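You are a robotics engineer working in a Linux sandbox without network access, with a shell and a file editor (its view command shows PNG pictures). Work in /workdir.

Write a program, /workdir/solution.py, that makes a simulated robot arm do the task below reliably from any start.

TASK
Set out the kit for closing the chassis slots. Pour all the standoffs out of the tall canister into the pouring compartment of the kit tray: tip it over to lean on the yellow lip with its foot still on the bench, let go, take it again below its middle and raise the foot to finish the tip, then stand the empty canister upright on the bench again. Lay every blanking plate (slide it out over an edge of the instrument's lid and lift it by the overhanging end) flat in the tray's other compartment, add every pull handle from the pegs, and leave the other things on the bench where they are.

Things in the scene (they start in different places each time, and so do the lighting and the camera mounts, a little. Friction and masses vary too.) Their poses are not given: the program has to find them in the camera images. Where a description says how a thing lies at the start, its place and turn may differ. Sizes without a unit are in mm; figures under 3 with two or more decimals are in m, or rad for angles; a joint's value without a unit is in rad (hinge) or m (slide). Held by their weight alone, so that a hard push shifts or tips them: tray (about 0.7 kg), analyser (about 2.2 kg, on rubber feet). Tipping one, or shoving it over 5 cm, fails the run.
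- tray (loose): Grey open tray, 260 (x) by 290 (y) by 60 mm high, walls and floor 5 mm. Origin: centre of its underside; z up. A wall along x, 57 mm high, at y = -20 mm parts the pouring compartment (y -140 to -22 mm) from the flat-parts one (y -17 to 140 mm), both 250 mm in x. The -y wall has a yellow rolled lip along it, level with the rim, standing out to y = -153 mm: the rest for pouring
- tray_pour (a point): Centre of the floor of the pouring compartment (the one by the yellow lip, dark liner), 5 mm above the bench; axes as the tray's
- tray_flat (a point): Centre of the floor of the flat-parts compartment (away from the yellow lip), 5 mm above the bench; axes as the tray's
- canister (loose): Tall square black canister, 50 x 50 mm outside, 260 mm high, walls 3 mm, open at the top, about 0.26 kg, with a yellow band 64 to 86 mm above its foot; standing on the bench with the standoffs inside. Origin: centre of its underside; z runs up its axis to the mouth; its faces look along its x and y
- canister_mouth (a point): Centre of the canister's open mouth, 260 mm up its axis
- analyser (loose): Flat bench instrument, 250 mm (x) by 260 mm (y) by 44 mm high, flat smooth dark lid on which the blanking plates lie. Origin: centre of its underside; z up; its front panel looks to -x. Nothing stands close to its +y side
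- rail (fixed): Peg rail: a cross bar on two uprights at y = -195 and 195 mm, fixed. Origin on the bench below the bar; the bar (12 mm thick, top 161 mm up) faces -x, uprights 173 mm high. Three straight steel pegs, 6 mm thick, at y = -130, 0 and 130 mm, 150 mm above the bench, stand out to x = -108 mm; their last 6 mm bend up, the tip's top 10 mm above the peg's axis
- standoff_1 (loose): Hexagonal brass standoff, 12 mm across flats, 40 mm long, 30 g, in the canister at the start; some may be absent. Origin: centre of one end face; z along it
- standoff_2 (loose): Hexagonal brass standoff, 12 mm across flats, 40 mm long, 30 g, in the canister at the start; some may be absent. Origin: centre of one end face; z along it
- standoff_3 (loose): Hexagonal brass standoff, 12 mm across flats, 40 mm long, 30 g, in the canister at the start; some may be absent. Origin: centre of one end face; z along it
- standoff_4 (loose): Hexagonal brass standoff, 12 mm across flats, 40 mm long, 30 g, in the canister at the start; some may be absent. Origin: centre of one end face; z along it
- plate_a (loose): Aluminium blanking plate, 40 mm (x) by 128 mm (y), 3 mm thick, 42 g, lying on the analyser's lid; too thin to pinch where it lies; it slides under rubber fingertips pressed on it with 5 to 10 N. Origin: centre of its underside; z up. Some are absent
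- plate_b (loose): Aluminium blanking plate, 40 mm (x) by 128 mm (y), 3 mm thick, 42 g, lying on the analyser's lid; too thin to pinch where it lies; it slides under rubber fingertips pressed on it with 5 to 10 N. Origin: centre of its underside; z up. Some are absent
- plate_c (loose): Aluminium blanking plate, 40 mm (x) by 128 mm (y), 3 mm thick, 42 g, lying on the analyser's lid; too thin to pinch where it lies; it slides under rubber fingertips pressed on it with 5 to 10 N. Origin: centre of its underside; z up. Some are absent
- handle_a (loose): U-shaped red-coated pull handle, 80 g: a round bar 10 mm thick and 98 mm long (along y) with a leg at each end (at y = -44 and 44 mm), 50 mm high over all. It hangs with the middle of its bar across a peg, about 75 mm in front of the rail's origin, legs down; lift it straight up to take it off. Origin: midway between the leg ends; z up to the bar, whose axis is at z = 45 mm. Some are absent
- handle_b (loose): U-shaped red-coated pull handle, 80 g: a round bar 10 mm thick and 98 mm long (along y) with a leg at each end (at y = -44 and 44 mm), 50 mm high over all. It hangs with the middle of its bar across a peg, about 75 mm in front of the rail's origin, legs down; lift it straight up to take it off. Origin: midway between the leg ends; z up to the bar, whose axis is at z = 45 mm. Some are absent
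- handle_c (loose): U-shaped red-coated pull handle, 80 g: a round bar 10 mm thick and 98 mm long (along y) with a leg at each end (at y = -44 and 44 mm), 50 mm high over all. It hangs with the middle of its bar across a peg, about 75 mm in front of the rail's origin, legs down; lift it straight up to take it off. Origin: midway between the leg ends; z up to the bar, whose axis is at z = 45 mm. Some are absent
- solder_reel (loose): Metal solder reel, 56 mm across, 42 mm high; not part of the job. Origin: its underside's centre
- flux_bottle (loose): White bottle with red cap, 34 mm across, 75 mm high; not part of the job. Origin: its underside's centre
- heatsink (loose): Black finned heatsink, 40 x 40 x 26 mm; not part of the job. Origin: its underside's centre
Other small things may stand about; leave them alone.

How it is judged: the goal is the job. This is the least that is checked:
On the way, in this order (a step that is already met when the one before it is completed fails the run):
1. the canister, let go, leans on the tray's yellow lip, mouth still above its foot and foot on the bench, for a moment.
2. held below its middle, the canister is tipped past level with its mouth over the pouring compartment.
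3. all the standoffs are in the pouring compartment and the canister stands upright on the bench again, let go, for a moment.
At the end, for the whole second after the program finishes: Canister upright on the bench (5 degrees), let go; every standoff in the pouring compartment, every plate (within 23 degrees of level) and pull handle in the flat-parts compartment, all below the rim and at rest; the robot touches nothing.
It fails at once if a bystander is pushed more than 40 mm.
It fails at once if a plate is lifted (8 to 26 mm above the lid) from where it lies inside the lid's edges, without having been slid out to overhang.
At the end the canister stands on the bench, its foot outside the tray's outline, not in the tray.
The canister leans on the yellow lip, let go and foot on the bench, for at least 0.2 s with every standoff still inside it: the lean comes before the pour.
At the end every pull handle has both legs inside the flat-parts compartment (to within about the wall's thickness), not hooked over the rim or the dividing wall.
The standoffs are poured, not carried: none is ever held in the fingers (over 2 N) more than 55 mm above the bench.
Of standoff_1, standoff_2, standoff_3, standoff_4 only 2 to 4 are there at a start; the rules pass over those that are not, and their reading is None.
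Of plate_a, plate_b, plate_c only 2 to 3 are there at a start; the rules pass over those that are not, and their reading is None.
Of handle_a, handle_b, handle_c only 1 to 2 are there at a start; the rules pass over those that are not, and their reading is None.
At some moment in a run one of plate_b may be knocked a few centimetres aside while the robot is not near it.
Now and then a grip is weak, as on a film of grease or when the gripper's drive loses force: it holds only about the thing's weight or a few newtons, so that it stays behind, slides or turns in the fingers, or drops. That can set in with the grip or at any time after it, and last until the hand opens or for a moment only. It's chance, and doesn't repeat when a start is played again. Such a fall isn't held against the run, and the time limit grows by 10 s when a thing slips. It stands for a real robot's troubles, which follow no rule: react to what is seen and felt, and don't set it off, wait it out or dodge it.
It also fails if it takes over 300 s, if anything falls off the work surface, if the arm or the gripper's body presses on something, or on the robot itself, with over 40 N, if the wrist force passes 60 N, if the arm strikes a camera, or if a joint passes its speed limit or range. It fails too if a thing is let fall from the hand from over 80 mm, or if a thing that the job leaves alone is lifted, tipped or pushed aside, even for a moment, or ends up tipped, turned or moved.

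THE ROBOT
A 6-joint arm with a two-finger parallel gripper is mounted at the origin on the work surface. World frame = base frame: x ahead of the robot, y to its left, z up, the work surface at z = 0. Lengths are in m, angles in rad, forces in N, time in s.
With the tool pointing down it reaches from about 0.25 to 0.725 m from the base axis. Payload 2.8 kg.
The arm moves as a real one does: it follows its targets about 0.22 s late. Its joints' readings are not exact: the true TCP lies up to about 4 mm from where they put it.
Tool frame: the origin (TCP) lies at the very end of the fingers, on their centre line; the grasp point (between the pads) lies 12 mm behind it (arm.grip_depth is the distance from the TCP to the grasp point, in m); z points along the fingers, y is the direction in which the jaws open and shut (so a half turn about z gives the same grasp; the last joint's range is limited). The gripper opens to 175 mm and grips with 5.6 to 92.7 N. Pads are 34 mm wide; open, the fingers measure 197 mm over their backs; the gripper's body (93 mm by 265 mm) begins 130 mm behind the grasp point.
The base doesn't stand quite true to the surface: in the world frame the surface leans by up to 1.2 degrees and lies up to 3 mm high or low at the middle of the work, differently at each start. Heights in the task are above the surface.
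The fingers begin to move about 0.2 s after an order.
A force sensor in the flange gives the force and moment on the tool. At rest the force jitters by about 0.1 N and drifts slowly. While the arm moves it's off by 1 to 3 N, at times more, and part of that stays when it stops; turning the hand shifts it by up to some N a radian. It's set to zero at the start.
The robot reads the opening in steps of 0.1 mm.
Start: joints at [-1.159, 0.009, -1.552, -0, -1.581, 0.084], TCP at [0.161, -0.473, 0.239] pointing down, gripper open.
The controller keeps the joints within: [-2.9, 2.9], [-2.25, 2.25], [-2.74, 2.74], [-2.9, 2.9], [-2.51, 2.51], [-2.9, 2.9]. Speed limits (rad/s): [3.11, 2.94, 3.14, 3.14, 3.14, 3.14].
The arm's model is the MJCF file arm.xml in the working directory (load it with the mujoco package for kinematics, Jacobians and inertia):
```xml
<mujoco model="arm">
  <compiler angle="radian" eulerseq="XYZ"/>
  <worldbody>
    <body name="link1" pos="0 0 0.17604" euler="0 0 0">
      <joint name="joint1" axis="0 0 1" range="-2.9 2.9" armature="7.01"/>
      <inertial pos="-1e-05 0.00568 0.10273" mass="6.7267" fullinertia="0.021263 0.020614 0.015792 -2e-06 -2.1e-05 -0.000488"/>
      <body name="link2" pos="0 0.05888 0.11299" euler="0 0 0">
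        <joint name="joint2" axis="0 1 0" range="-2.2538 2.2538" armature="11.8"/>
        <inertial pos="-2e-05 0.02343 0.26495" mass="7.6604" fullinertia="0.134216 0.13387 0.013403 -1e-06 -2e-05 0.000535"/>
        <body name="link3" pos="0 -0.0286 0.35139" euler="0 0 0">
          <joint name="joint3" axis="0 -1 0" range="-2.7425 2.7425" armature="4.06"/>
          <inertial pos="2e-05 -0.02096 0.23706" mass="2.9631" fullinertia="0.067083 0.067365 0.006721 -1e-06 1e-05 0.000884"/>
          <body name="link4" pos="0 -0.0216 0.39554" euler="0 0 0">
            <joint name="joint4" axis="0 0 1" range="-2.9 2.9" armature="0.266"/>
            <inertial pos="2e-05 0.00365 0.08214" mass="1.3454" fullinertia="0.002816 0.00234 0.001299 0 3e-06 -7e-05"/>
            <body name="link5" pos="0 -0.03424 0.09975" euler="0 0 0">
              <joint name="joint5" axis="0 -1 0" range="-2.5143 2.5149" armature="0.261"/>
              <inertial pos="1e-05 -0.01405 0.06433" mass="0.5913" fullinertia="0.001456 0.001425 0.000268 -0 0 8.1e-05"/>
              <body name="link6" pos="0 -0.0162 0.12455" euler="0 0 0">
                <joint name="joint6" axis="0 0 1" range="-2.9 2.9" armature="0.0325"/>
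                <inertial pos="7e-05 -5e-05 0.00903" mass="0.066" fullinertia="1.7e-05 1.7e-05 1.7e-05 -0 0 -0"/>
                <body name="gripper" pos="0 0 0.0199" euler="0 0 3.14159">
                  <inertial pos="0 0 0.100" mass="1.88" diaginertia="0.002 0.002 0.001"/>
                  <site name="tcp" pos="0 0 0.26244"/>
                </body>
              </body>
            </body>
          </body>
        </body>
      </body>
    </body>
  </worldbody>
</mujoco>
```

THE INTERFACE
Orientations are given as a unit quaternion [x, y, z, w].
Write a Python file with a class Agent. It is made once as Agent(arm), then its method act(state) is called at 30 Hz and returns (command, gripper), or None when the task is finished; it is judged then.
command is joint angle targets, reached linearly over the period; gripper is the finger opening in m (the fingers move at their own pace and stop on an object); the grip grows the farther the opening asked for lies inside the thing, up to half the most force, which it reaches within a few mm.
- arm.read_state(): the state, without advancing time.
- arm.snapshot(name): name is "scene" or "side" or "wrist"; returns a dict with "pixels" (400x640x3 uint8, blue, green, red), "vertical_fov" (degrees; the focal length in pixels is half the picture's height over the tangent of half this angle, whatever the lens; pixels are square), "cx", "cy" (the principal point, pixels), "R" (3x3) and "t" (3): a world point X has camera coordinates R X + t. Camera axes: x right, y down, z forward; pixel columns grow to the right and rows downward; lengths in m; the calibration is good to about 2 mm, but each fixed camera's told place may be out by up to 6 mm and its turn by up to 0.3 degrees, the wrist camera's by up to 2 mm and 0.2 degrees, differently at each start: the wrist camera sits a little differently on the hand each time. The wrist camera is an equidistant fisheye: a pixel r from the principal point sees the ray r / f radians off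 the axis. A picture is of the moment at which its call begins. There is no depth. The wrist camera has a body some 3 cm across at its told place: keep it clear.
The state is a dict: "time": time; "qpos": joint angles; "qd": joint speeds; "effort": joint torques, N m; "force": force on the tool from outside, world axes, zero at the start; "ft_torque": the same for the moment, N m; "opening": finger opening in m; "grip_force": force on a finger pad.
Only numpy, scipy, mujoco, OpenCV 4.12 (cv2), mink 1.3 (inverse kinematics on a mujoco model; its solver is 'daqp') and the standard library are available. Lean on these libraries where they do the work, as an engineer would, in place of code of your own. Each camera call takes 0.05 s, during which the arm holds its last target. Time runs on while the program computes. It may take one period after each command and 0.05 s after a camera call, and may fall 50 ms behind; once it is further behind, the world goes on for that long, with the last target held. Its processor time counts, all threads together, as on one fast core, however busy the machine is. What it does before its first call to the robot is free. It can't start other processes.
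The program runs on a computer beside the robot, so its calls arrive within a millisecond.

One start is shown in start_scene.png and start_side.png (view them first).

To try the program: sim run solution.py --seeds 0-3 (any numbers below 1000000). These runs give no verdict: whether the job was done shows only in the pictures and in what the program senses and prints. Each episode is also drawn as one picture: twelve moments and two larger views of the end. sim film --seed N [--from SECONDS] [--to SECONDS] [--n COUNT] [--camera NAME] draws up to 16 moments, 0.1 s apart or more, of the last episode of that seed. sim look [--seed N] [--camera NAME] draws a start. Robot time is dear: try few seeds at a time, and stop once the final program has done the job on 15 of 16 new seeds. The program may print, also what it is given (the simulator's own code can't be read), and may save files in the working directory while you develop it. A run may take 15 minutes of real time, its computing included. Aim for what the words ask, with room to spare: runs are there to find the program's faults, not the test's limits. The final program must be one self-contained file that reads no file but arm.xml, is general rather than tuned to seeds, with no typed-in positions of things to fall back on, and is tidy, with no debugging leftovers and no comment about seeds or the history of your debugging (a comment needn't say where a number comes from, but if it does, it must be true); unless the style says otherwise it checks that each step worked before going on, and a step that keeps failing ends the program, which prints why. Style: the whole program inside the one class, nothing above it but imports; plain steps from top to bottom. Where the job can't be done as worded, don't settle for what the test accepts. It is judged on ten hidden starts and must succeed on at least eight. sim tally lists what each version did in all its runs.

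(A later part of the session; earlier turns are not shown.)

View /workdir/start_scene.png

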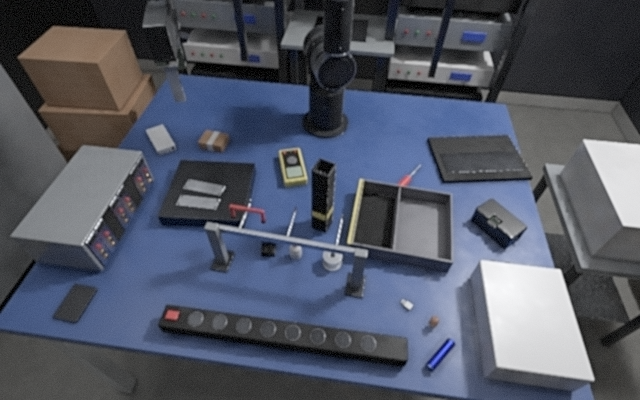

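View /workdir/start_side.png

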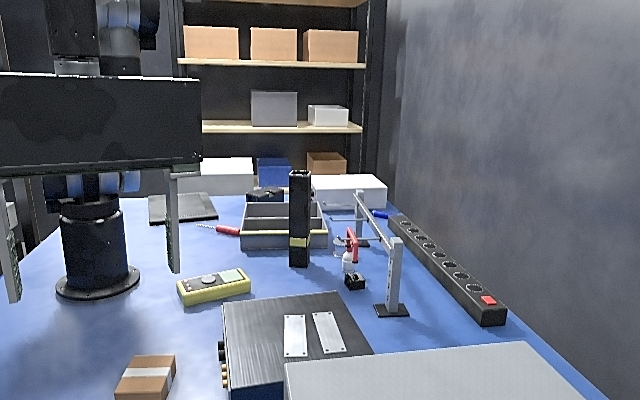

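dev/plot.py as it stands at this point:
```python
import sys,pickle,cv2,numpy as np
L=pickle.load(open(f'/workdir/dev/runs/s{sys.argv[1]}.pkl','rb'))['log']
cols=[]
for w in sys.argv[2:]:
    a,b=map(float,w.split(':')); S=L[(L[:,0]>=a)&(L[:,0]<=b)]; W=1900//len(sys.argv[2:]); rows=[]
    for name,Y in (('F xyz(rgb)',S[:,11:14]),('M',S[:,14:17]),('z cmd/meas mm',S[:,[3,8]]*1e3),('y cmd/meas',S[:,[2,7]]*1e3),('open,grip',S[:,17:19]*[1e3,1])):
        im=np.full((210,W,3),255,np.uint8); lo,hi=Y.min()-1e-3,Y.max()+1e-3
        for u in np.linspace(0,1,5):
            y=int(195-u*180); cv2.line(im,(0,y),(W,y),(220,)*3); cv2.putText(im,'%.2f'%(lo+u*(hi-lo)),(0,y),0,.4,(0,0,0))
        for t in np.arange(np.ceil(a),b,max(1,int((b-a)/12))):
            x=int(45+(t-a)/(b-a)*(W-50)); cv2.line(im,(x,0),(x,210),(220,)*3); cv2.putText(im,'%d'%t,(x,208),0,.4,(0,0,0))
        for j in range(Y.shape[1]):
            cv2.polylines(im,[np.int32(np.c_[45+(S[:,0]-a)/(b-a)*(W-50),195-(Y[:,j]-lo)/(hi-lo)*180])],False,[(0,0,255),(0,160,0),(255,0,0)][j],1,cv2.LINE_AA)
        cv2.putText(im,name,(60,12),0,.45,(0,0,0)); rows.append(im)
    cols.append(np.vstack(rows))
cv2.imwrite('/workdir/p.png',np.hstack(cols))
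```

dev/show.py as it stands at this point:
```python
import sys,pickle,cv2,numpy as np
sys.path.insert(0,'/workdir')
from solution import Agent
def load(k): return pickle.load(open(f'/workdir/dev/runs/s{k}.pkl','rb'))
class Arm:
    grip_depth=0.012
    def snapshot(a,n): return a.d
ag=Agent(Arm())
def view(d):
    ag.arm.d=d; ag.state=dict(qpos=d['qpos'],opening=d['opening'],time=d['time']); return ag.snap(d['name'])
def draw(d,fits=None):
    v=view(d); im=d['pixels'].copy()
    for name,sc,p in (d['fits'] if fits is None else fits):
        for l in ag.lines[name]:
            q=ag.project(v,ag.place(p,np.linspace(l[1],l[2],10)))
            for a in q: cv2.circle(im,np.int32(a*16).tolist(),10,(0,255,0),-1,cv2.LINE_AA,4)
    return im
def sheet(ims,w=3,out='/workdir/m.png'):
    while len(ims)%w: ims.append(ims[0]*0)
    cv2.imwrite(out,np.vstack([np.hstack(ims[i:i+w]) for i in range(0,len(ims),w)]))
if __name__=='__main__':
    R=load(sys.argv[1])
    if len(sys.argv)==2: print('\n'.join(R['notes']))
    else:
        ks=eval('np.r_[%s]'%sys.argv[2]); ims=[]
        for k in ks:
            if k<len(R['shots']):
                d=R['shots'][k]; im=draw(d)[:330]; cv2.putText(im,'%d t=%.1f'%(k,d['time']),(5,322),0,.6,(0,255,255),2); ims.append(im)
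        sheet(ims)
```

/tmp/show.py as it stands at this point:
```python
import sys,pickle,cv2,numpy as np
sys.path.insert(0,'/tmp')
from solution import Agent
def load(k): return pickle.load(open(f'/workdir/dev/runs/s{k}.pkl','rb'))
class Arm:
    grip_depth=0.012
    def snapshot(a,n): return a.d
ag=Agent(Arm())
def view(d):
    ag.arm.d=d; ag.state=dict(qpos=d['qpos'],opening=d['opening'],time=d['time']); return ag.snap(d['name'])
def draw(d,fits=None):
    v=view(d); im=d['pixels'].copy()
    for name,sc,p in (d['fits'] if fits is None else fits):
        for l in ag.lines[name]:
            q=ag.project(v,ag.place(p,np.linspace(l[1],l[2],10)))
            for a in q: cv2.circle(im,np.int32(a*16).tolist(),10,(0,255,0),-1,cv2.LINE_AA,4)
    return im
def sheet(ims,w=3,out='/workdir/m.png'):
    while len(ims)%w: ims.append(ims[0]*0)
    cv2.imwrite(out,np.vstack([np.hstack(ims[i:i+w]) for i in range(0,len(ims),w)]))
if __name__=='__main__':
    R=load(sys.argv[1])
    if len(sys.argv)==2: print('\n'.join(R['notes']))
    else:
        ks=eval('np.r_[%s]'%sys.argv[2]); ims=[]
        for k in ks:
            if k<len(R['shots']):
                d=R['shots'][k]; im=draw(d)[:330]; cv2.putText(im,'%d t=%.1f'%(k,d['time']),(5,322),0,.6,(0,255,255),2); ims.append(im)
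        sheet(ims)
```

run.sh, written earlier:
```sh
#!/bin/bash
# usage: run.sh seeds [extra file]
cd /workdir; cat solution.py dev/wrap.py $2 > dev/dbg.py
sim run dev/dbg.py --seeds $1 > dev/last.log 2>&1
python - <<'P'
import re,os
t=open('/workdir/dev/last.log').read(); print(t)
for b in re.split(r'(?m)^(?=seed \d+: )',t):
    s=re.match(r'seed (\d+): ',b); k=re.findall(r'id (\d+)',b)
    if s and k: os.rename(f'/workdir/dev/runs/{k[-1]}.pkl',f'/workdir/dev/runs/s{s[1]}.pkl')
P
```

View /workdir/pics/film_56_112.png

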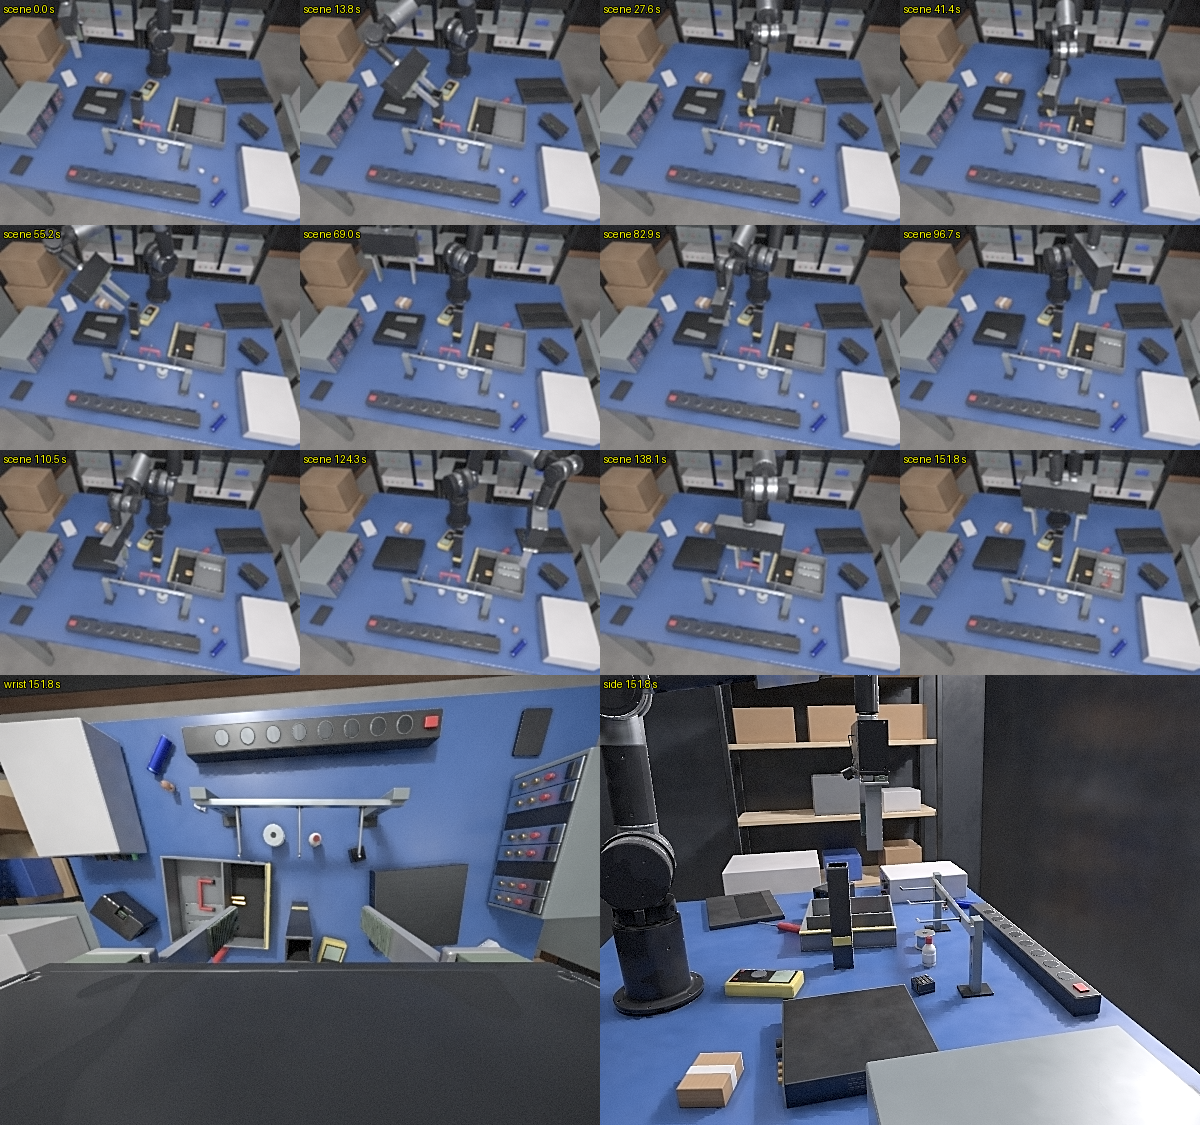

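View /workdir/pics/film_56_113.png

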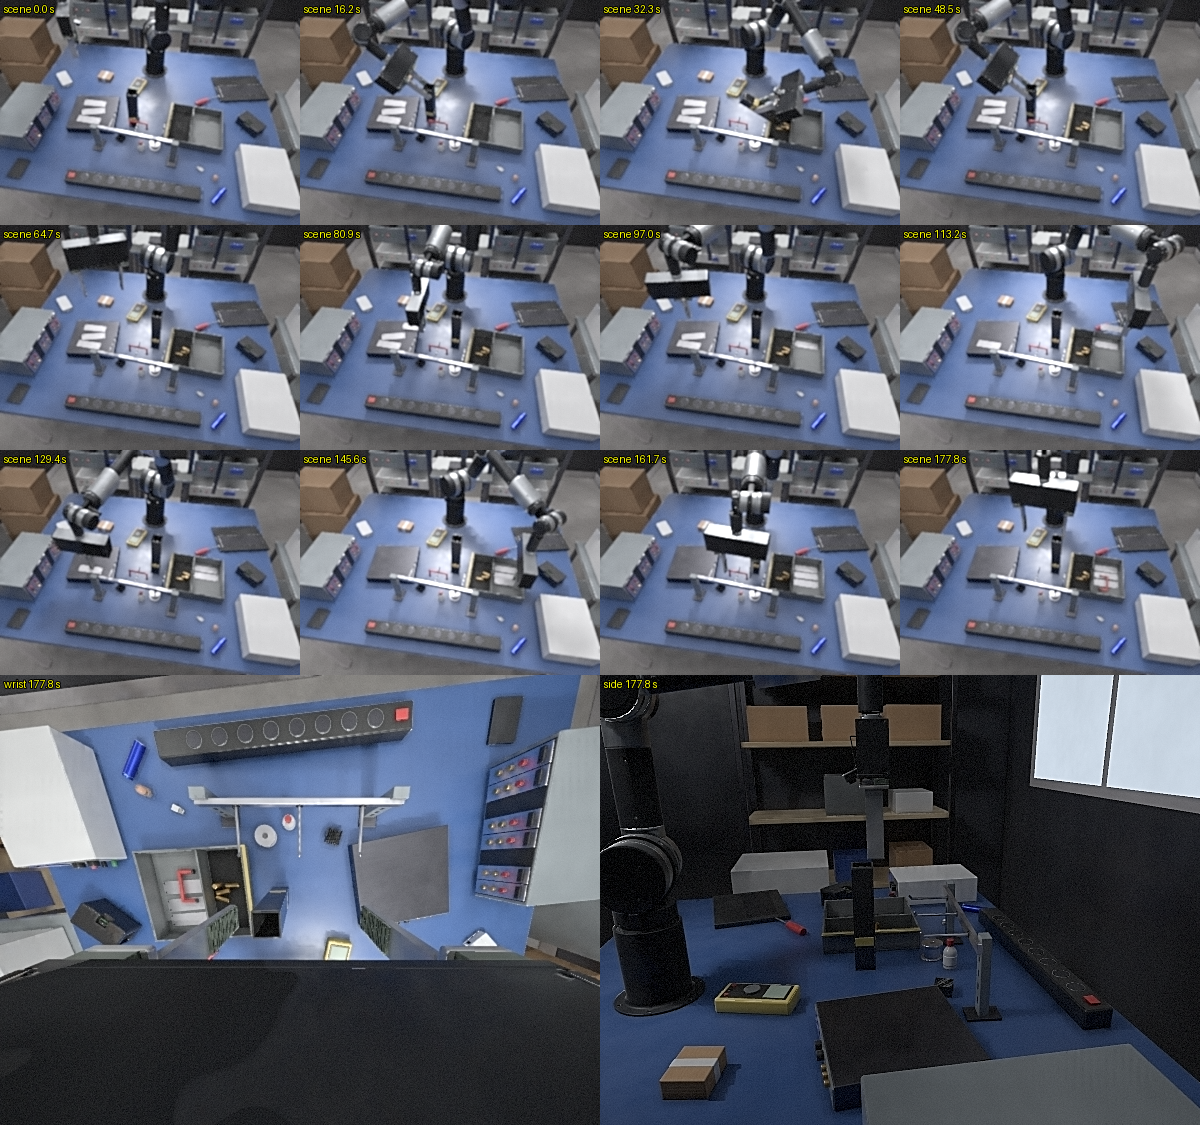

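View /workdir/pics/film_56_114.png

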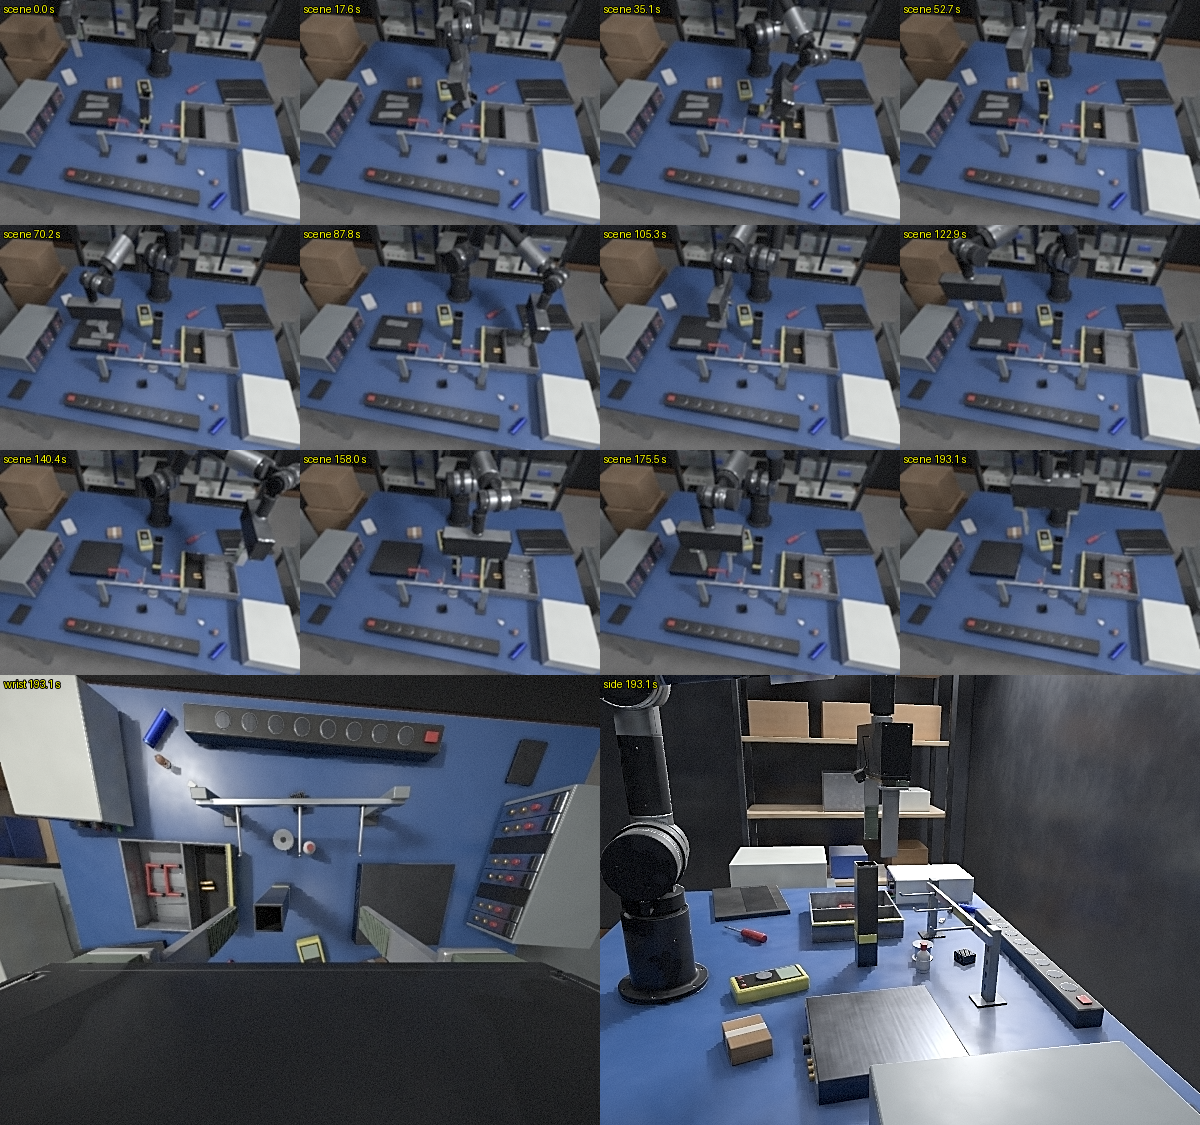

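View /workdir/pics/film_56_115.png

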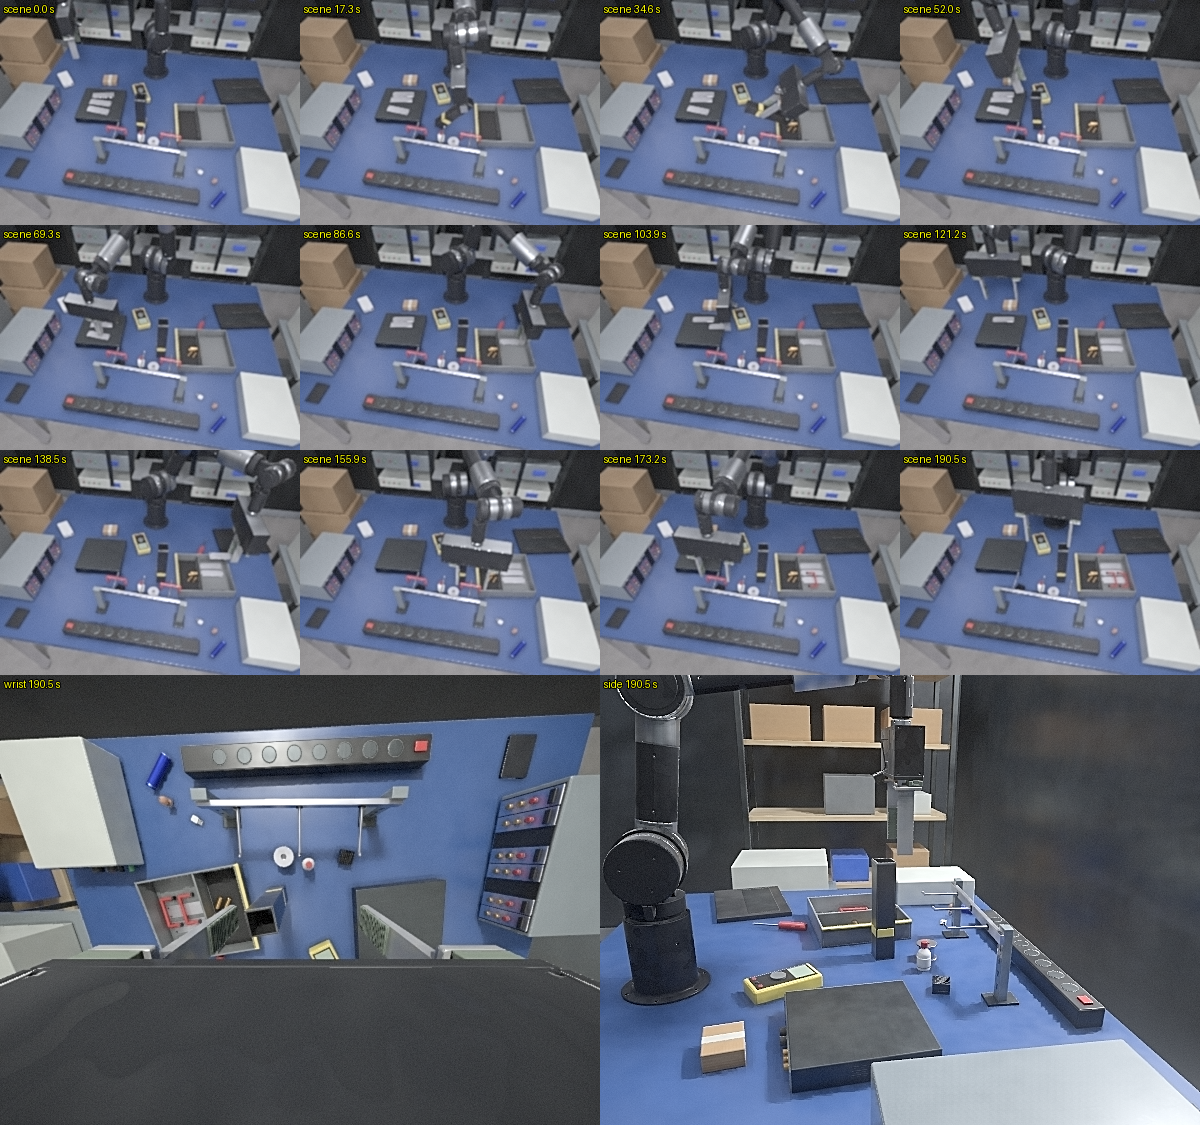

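```bash
cd /workdir; cat > dev/x_can.py <<'P'
_Dbg=Agent
class Agent(_Dbg):
    def collect(s,*a):
        raise RuntimeError('dev stop'); yield
P
dev/run.sh 112,114 dev/x_can.py; python - <<'P'
import pickle,numpy as np,glob
for f in sorted(glob.glob('/workdir/dev/runs/s[0-9]*.pkl')):
    R=pickle.load(open(f,'rb')); L=R['log']
    ts=[float(n.split()[0]) for n in R['notes'] if '> stand_canister' in n]
    o=[]
    for t in ts:
        S=L[(L[:,0]>t)&(L[:,0]<t+8.5)]; o.append('%.0f:%.1f'%(S[S[:,13].argmax(),0]-t,S[:,13].max()-np.median(S[:30,13])))
    i=L[:,13].argmax(); print(f[-8:],o,'max Fz %.1f at %.1f'%(L[i,13],L[i,0]),[n for n in R['notes'] if ' > ' in n and float(n.split()[0])<L[i,0]][-1])
P
```

```text
seed 112: ran (64.33 s, 2.74 s of it while the program computed)
  peaks (forces smoothed over 0.04 s; joint_speed as a share of its limit): {'wrist_N': 17.21, 'joint_speed': 0.72}
  printed:
    Stopped at 63 s: dev stop
    id 82247 wall 218 snap 9 n 11
seed 114: ran (66.28 s, 2.92 s of it while the program computed)
  peaks (forces smoothed over 0.04 s; joint_speed as a share of its limit): {'wrist_N': 25.09, 'joint_speed': 0.66}
  printed:
    Stopped at 65 s: dev stop
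    id 55046 wall 220 snap 8 n 11
seed 112 drawn, picture: /workdir/pics/film_58_112.png
seed 114 drawn, picture: /workdir/pics/film_58_114.png
2 run

s/s1.pkl ['7:15.6'] max Fz 29.7 at 143.3  138.7 > pinch_plate
/s10.pkl ['8:8.1'] max Fz 17.4 at 19.3   11.0 > shift_canister
s106.pkl ['7:11.0'] max Fz 15.3 at 123.1  114.7 > put_plate
/s11.pkl ['7:12.5'] max Fz 17.3 at 37.4   24.1 > pour
s112.pkl ['7:18.6'] max Fz 18.7 at 47.9   41.1 > stand_canister
s114.pkl ['7:25.4'] max Fz 25.4 at 47.0   40.0 > stand_canister
/s12.pkl ['8:9.3'] max Fz 18.9 at 86.5   80.2 > see_held_plate
s/s2.pkl ['8:13.5'] max Fz 17.4 at 17.6    9.4 > shift_canister
/s20.pkl ['4:3.4'] max Fz 16.1 at 39.1   25.8 > pour
/s21.pkl ['7:15.0'] max Fz 17.3 at 16.4    9.4 > shift_canister
s/s3.pkl ['8:10.1'] max Fz 15.1 at 38.5   24.5 > pour
/s30.pkl ['8:7.6'] max Fz 14.6 at 125.9  117.4 > put_plate
/s31.pkl ['8:8.3'] max Fz 19.0 at 70.1   64.9 > slide_plate
s/s4.pkl ['7:12.8'] max Fz 17.6 at 93.2   89.3 > slide_plate
s/s5.pkl ['2:2.2'] max Fz 29.4 at 118.0  115.3 > pinch_plate
s/s6.pkl ['1:4.4', '8:6.5'] max Fz 12.7 at 96.1   91.9 > slide_plate
s/s7.pkl ['8:10.2'] max Fz 41.5 at 165.4  160.8 > pinch_plate
s/s8.pkl ['8:13.1'] max Fz 16.1 at 16.6   10.0 > shift_canister
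s/s9.pkl ['7:14.4'] max Fz 14.1 at 61.5   54.3 > shift_canister
```

```bash
cd /workdir; python dev/plot.py 114 14:24 41:51; python dev/show.py 114 | sed -n '10,45p'; python dev/show.py 112 | sed -n '10,45p'
```

View /workdir/p.png

```text
   5.1 > locate_canister
   9.3   fit mouth [4] 0.58 [ 0.5056  0.0008 -0.0027 -0.0379  0.      0.    ] d [ 0 -3  0 51  0  0]
   9.3 < locate_canister view hand [ 0.5074 -0.0815  0.31    1.5695  0.    ] open 0.1200 grip 0.0
   9.3 > lean_canister
   9.3 > shift_canister
  12.5 < close None hand [0.5059 0.0095 0.2047 1.5329 0.85  ] open 0.0499 grip 46.2
  15.6 < feel True hand [ 0.4733 -0.0071  0.2046  1.6282  0.85  ] open 0.0499 grip 46.2
  20.5 < feel True hand [ 0.4613  0.2014  0.0761  1.6282 -0.4102] open 0.0499 grip 46.3
  21.9 > locate_canister
  23.7   fit canister [5] 0.53 [ 0.4744  0.0069  0.0212  0.0678 -1.2581  0.    ] d [ 2 -1  0 10  2  0]
  23.7   fit canister [5] 0.25 [ 0.4751 -0.0044  0.0215  0.06   -1.4198  0.    ] d [  -1   12    0    3 -160    0]
  23.7   fit canister [5] 0.30 [ 0.4746 -0.001   0.0215  0.0605 -1.3918  0.    ] d [ -1   9   0   3 158   0]
  23.7   fit canister [5] 0.30 [ 0.4747 -0.0009  0.0213  0.0602 -1.3901  0.    ] d [ -1  -2   0   3 160   0]
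  23.7 < locate_canister view hand [0.4694 0.0614 0.2    1.6282 0.    ] open 0.1200 grip 0.0
  23.7 > pour
  27.2 < close None hand [0.4682 0.0976 0.0373 1.6386 0.    ] open 0.0499 grip 46.2
  37.3 < feel True hand [0.4682 0.0976 0.037  1.6386 0.    ] open 0.0499 grip 46.3
  38.7 > locate_canister
  40.0   fit canister [6] 0.52 [ 0.4735  0.006   0.0213  0.0719 -1.279   0.    ] d [ -1   5   0   4 -19   0]
  40.0   fit canister [6] 0.15 [ 0.4774 -0.053   0.0219  0.0713 -1.3168  0.    ] d [  0   0   0   3 -57   0]
  40.0   fit canister [6] 0.30 [ 0.4736 -0.0011  0.0213  0.0628 -1.391   0.    ] d [ -1  -2   0  -5 159   0]
  40.0   fit canister [6] 0.13 [ 0.4721  0.052   0.0208  0.086  -1.6265  0.    ] d [ -2   6   0 -22 -76   0]
  40.0 < locate_canister view hand [0.4703 0.0673 0.2    1.6386 0.    ] open 0.1200 grip 0.0
  40.0 > stand_canister
  43.6 < close None hand [ 0.459   0.2066  0.0728  1.6427 -0.4287] open 0.0499 grip 46.2
  50.5 < feel True hand [ 0.4742 -0.0031  0.2078  1.6427  0.85  ] open 0.0499 grip 46.3
  53.2 > locate_canister
  55.1   fit mouth [7] 0.59 [ 0.4726 -0.0167 -0.0025  0.063   0.      0.    ] d [ 0  0  0 -9  0  0]
  55.1 < locate_canister view hand [ 0.4807 -0.0945  0.31    1.6427  0.    ] open 0.1200 grip 0.0
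  55.1 brass False 7
  55.1 > shift_canister
  58.3 < close None hand [ 0.4721 -0.0081  0.2049  1.6338  0.85  ] open 0.0499 grip 46.2
  61.5 < feel True hand [0.4621 0.0719 0.2039 1.6282 0.85  ] open 0.0499 grip 46.2
  62.9 > locate_canister
  64.9   fit mouth [8] 0.61 [ 0.4607  0.0635 -0.0034  0.0533  0.      0.    ] d [ 0  0  0 -4  0  0]
  64.9 < locate_canister view hand [ 0.4674 -0.0196  0.31    1.6282  0.    ] open 0.1200 grip 0.0
   5.1 > locate_canister
   9.2   fit mouth [4] 0.50 [ 0.5183 -0.0361 -0.0009 -0.2181  0.      0.    ] d [  1   1   0 -64   0   0]
   9.2 < locate_canister view hand [ 0.5069 -0.1218  0.31    1.4164  0.    ] open 0.1200 grip 0.0
   9.2 > lean_canister
   9.2 > shift_canister
  12.4 < close None hand [ 0.5201 -0.0276  0.2065  1.3527  0.85  ] open 0.0500 grip 45.9
  16.1 < feel True hand [ 0.4203 -0.061   0.2051  1.4715  0.85  ] open 0.0500 grip 46.0
  21.5 < feel True hand [ 0.4411  0.1481  0.0735  1.4715 -0.4266] open 0.0499 grip 46.3
  22.9 > locate_canister
  24.8   fit canister [5] 0.52 [ 0.4232 -0.0496  0.0232 -0.0949 -1.2636  0.    ] d [-1 -1  0  4 -4  0]
  24.8   fit canister [5] 0.29 [ 0.424  -0.0251  0.023  -0.1024 -1.2012  0.    ] d [ 0  3  0 -3 59  0]
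  24.8   fit canister [5] 0.30 [ 0.4223 -0.0567  0.0232 -0.1031 -1.3915  0.    ] d [ -2  -2   0  -4 159   0]
  24.8   fit canister [5] 0.13 [ 0.4268 -0.0021  0.0227 -0.1288 -1.5889  0.    ] d [  0   2   0  10 -39   0]
  24.8 < locate_canister view hand [0.4272 0.0084 0.2    1.4715 0.    ] open 0.1200 grip 0.0
  24.8 > pour
  28.3 < close None hand [0.4318 0.0409 0.0392 1.4759 0.    ] open 0.0499 grip 46.2
  38.4 < feel True hand [0.4318 0.0409 0.0389 1.4759 0.    ] open 0.0499 grip 46.3
  39.8 > locate_canister
  41.1   fit canister [6] 0.52 [ 0.4232 -0.0499  0.0232 -0.0904 -1.2707  0.    ] d [  0   6   0   4 -11   0]
  41.1   fit canister [6] 0.27 [ 0.4258 -0.0247  0.0229 -0.0875 -1.2015  0.    ] d [ -3   1   0 -33  59   0]
  41.1   fit canister [6] 0.30 [ 0.4223 -0.0568  0.0232 -0.1015 -1.4061  0.    ] d [ -1  -1   0  -7 144   0]
  41.1   fit canister [6] 0.21 [ 0.4198 -0.0736  0.0235 -0.1168 -1.7089  0.    ] d [   0   12    0  -22 -159    0]
  41.1 < locate_canister view hand [0.4289 0.0106 0.2    1.4759 0.    ] open 0.1200 grip 0.0
  41.1 > stand_canister
  44.6 < close None hand [ 0.4413  0.1503  0.0749  1.4804 -0.4276] open 0.0499 grip 46.1
  49.2 < feel True hand [ 0.4224 -0.059   0.209   1.4804  0.85  ] open 0.0499 grip 46.3
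  50.6 > locate_canister
  52.5   fit mouth [7] 0.58 [ 0.4169 -0.0676 -0.0007 -0.0889  0.      0.    ] d [0 0 0 2 0 0]
  52.5 < locate_canister view hand [ 0.4141 -0.1503  0.31    1.4804  0.    ] open 0.1200 grip 0.0
  52.5 brass False 7
  52.5 > shift_canister
  55.6 < close None hand [ 0.4177 -0.059   0.2067  1.4819  0.85  ] open 0.0499 grip 46.2
  59.6 < feel True hand [0.4178 0.071  0.2058 1.4715 0.85  ] open 0.0499 grip 46.3
  61.0 > locate_canister
  62.9   fit mouth [8] 0.56 [ 0.4139  0.0621 -0.0019 -0.1227  0.      0.    ] d [  0   0   0 -23   0   0]
  62.9 < locate_canister view hand [ 0.4087 -0.0202  0.31    1.4715  0.    ] open 0.1200 grip 0.0
```

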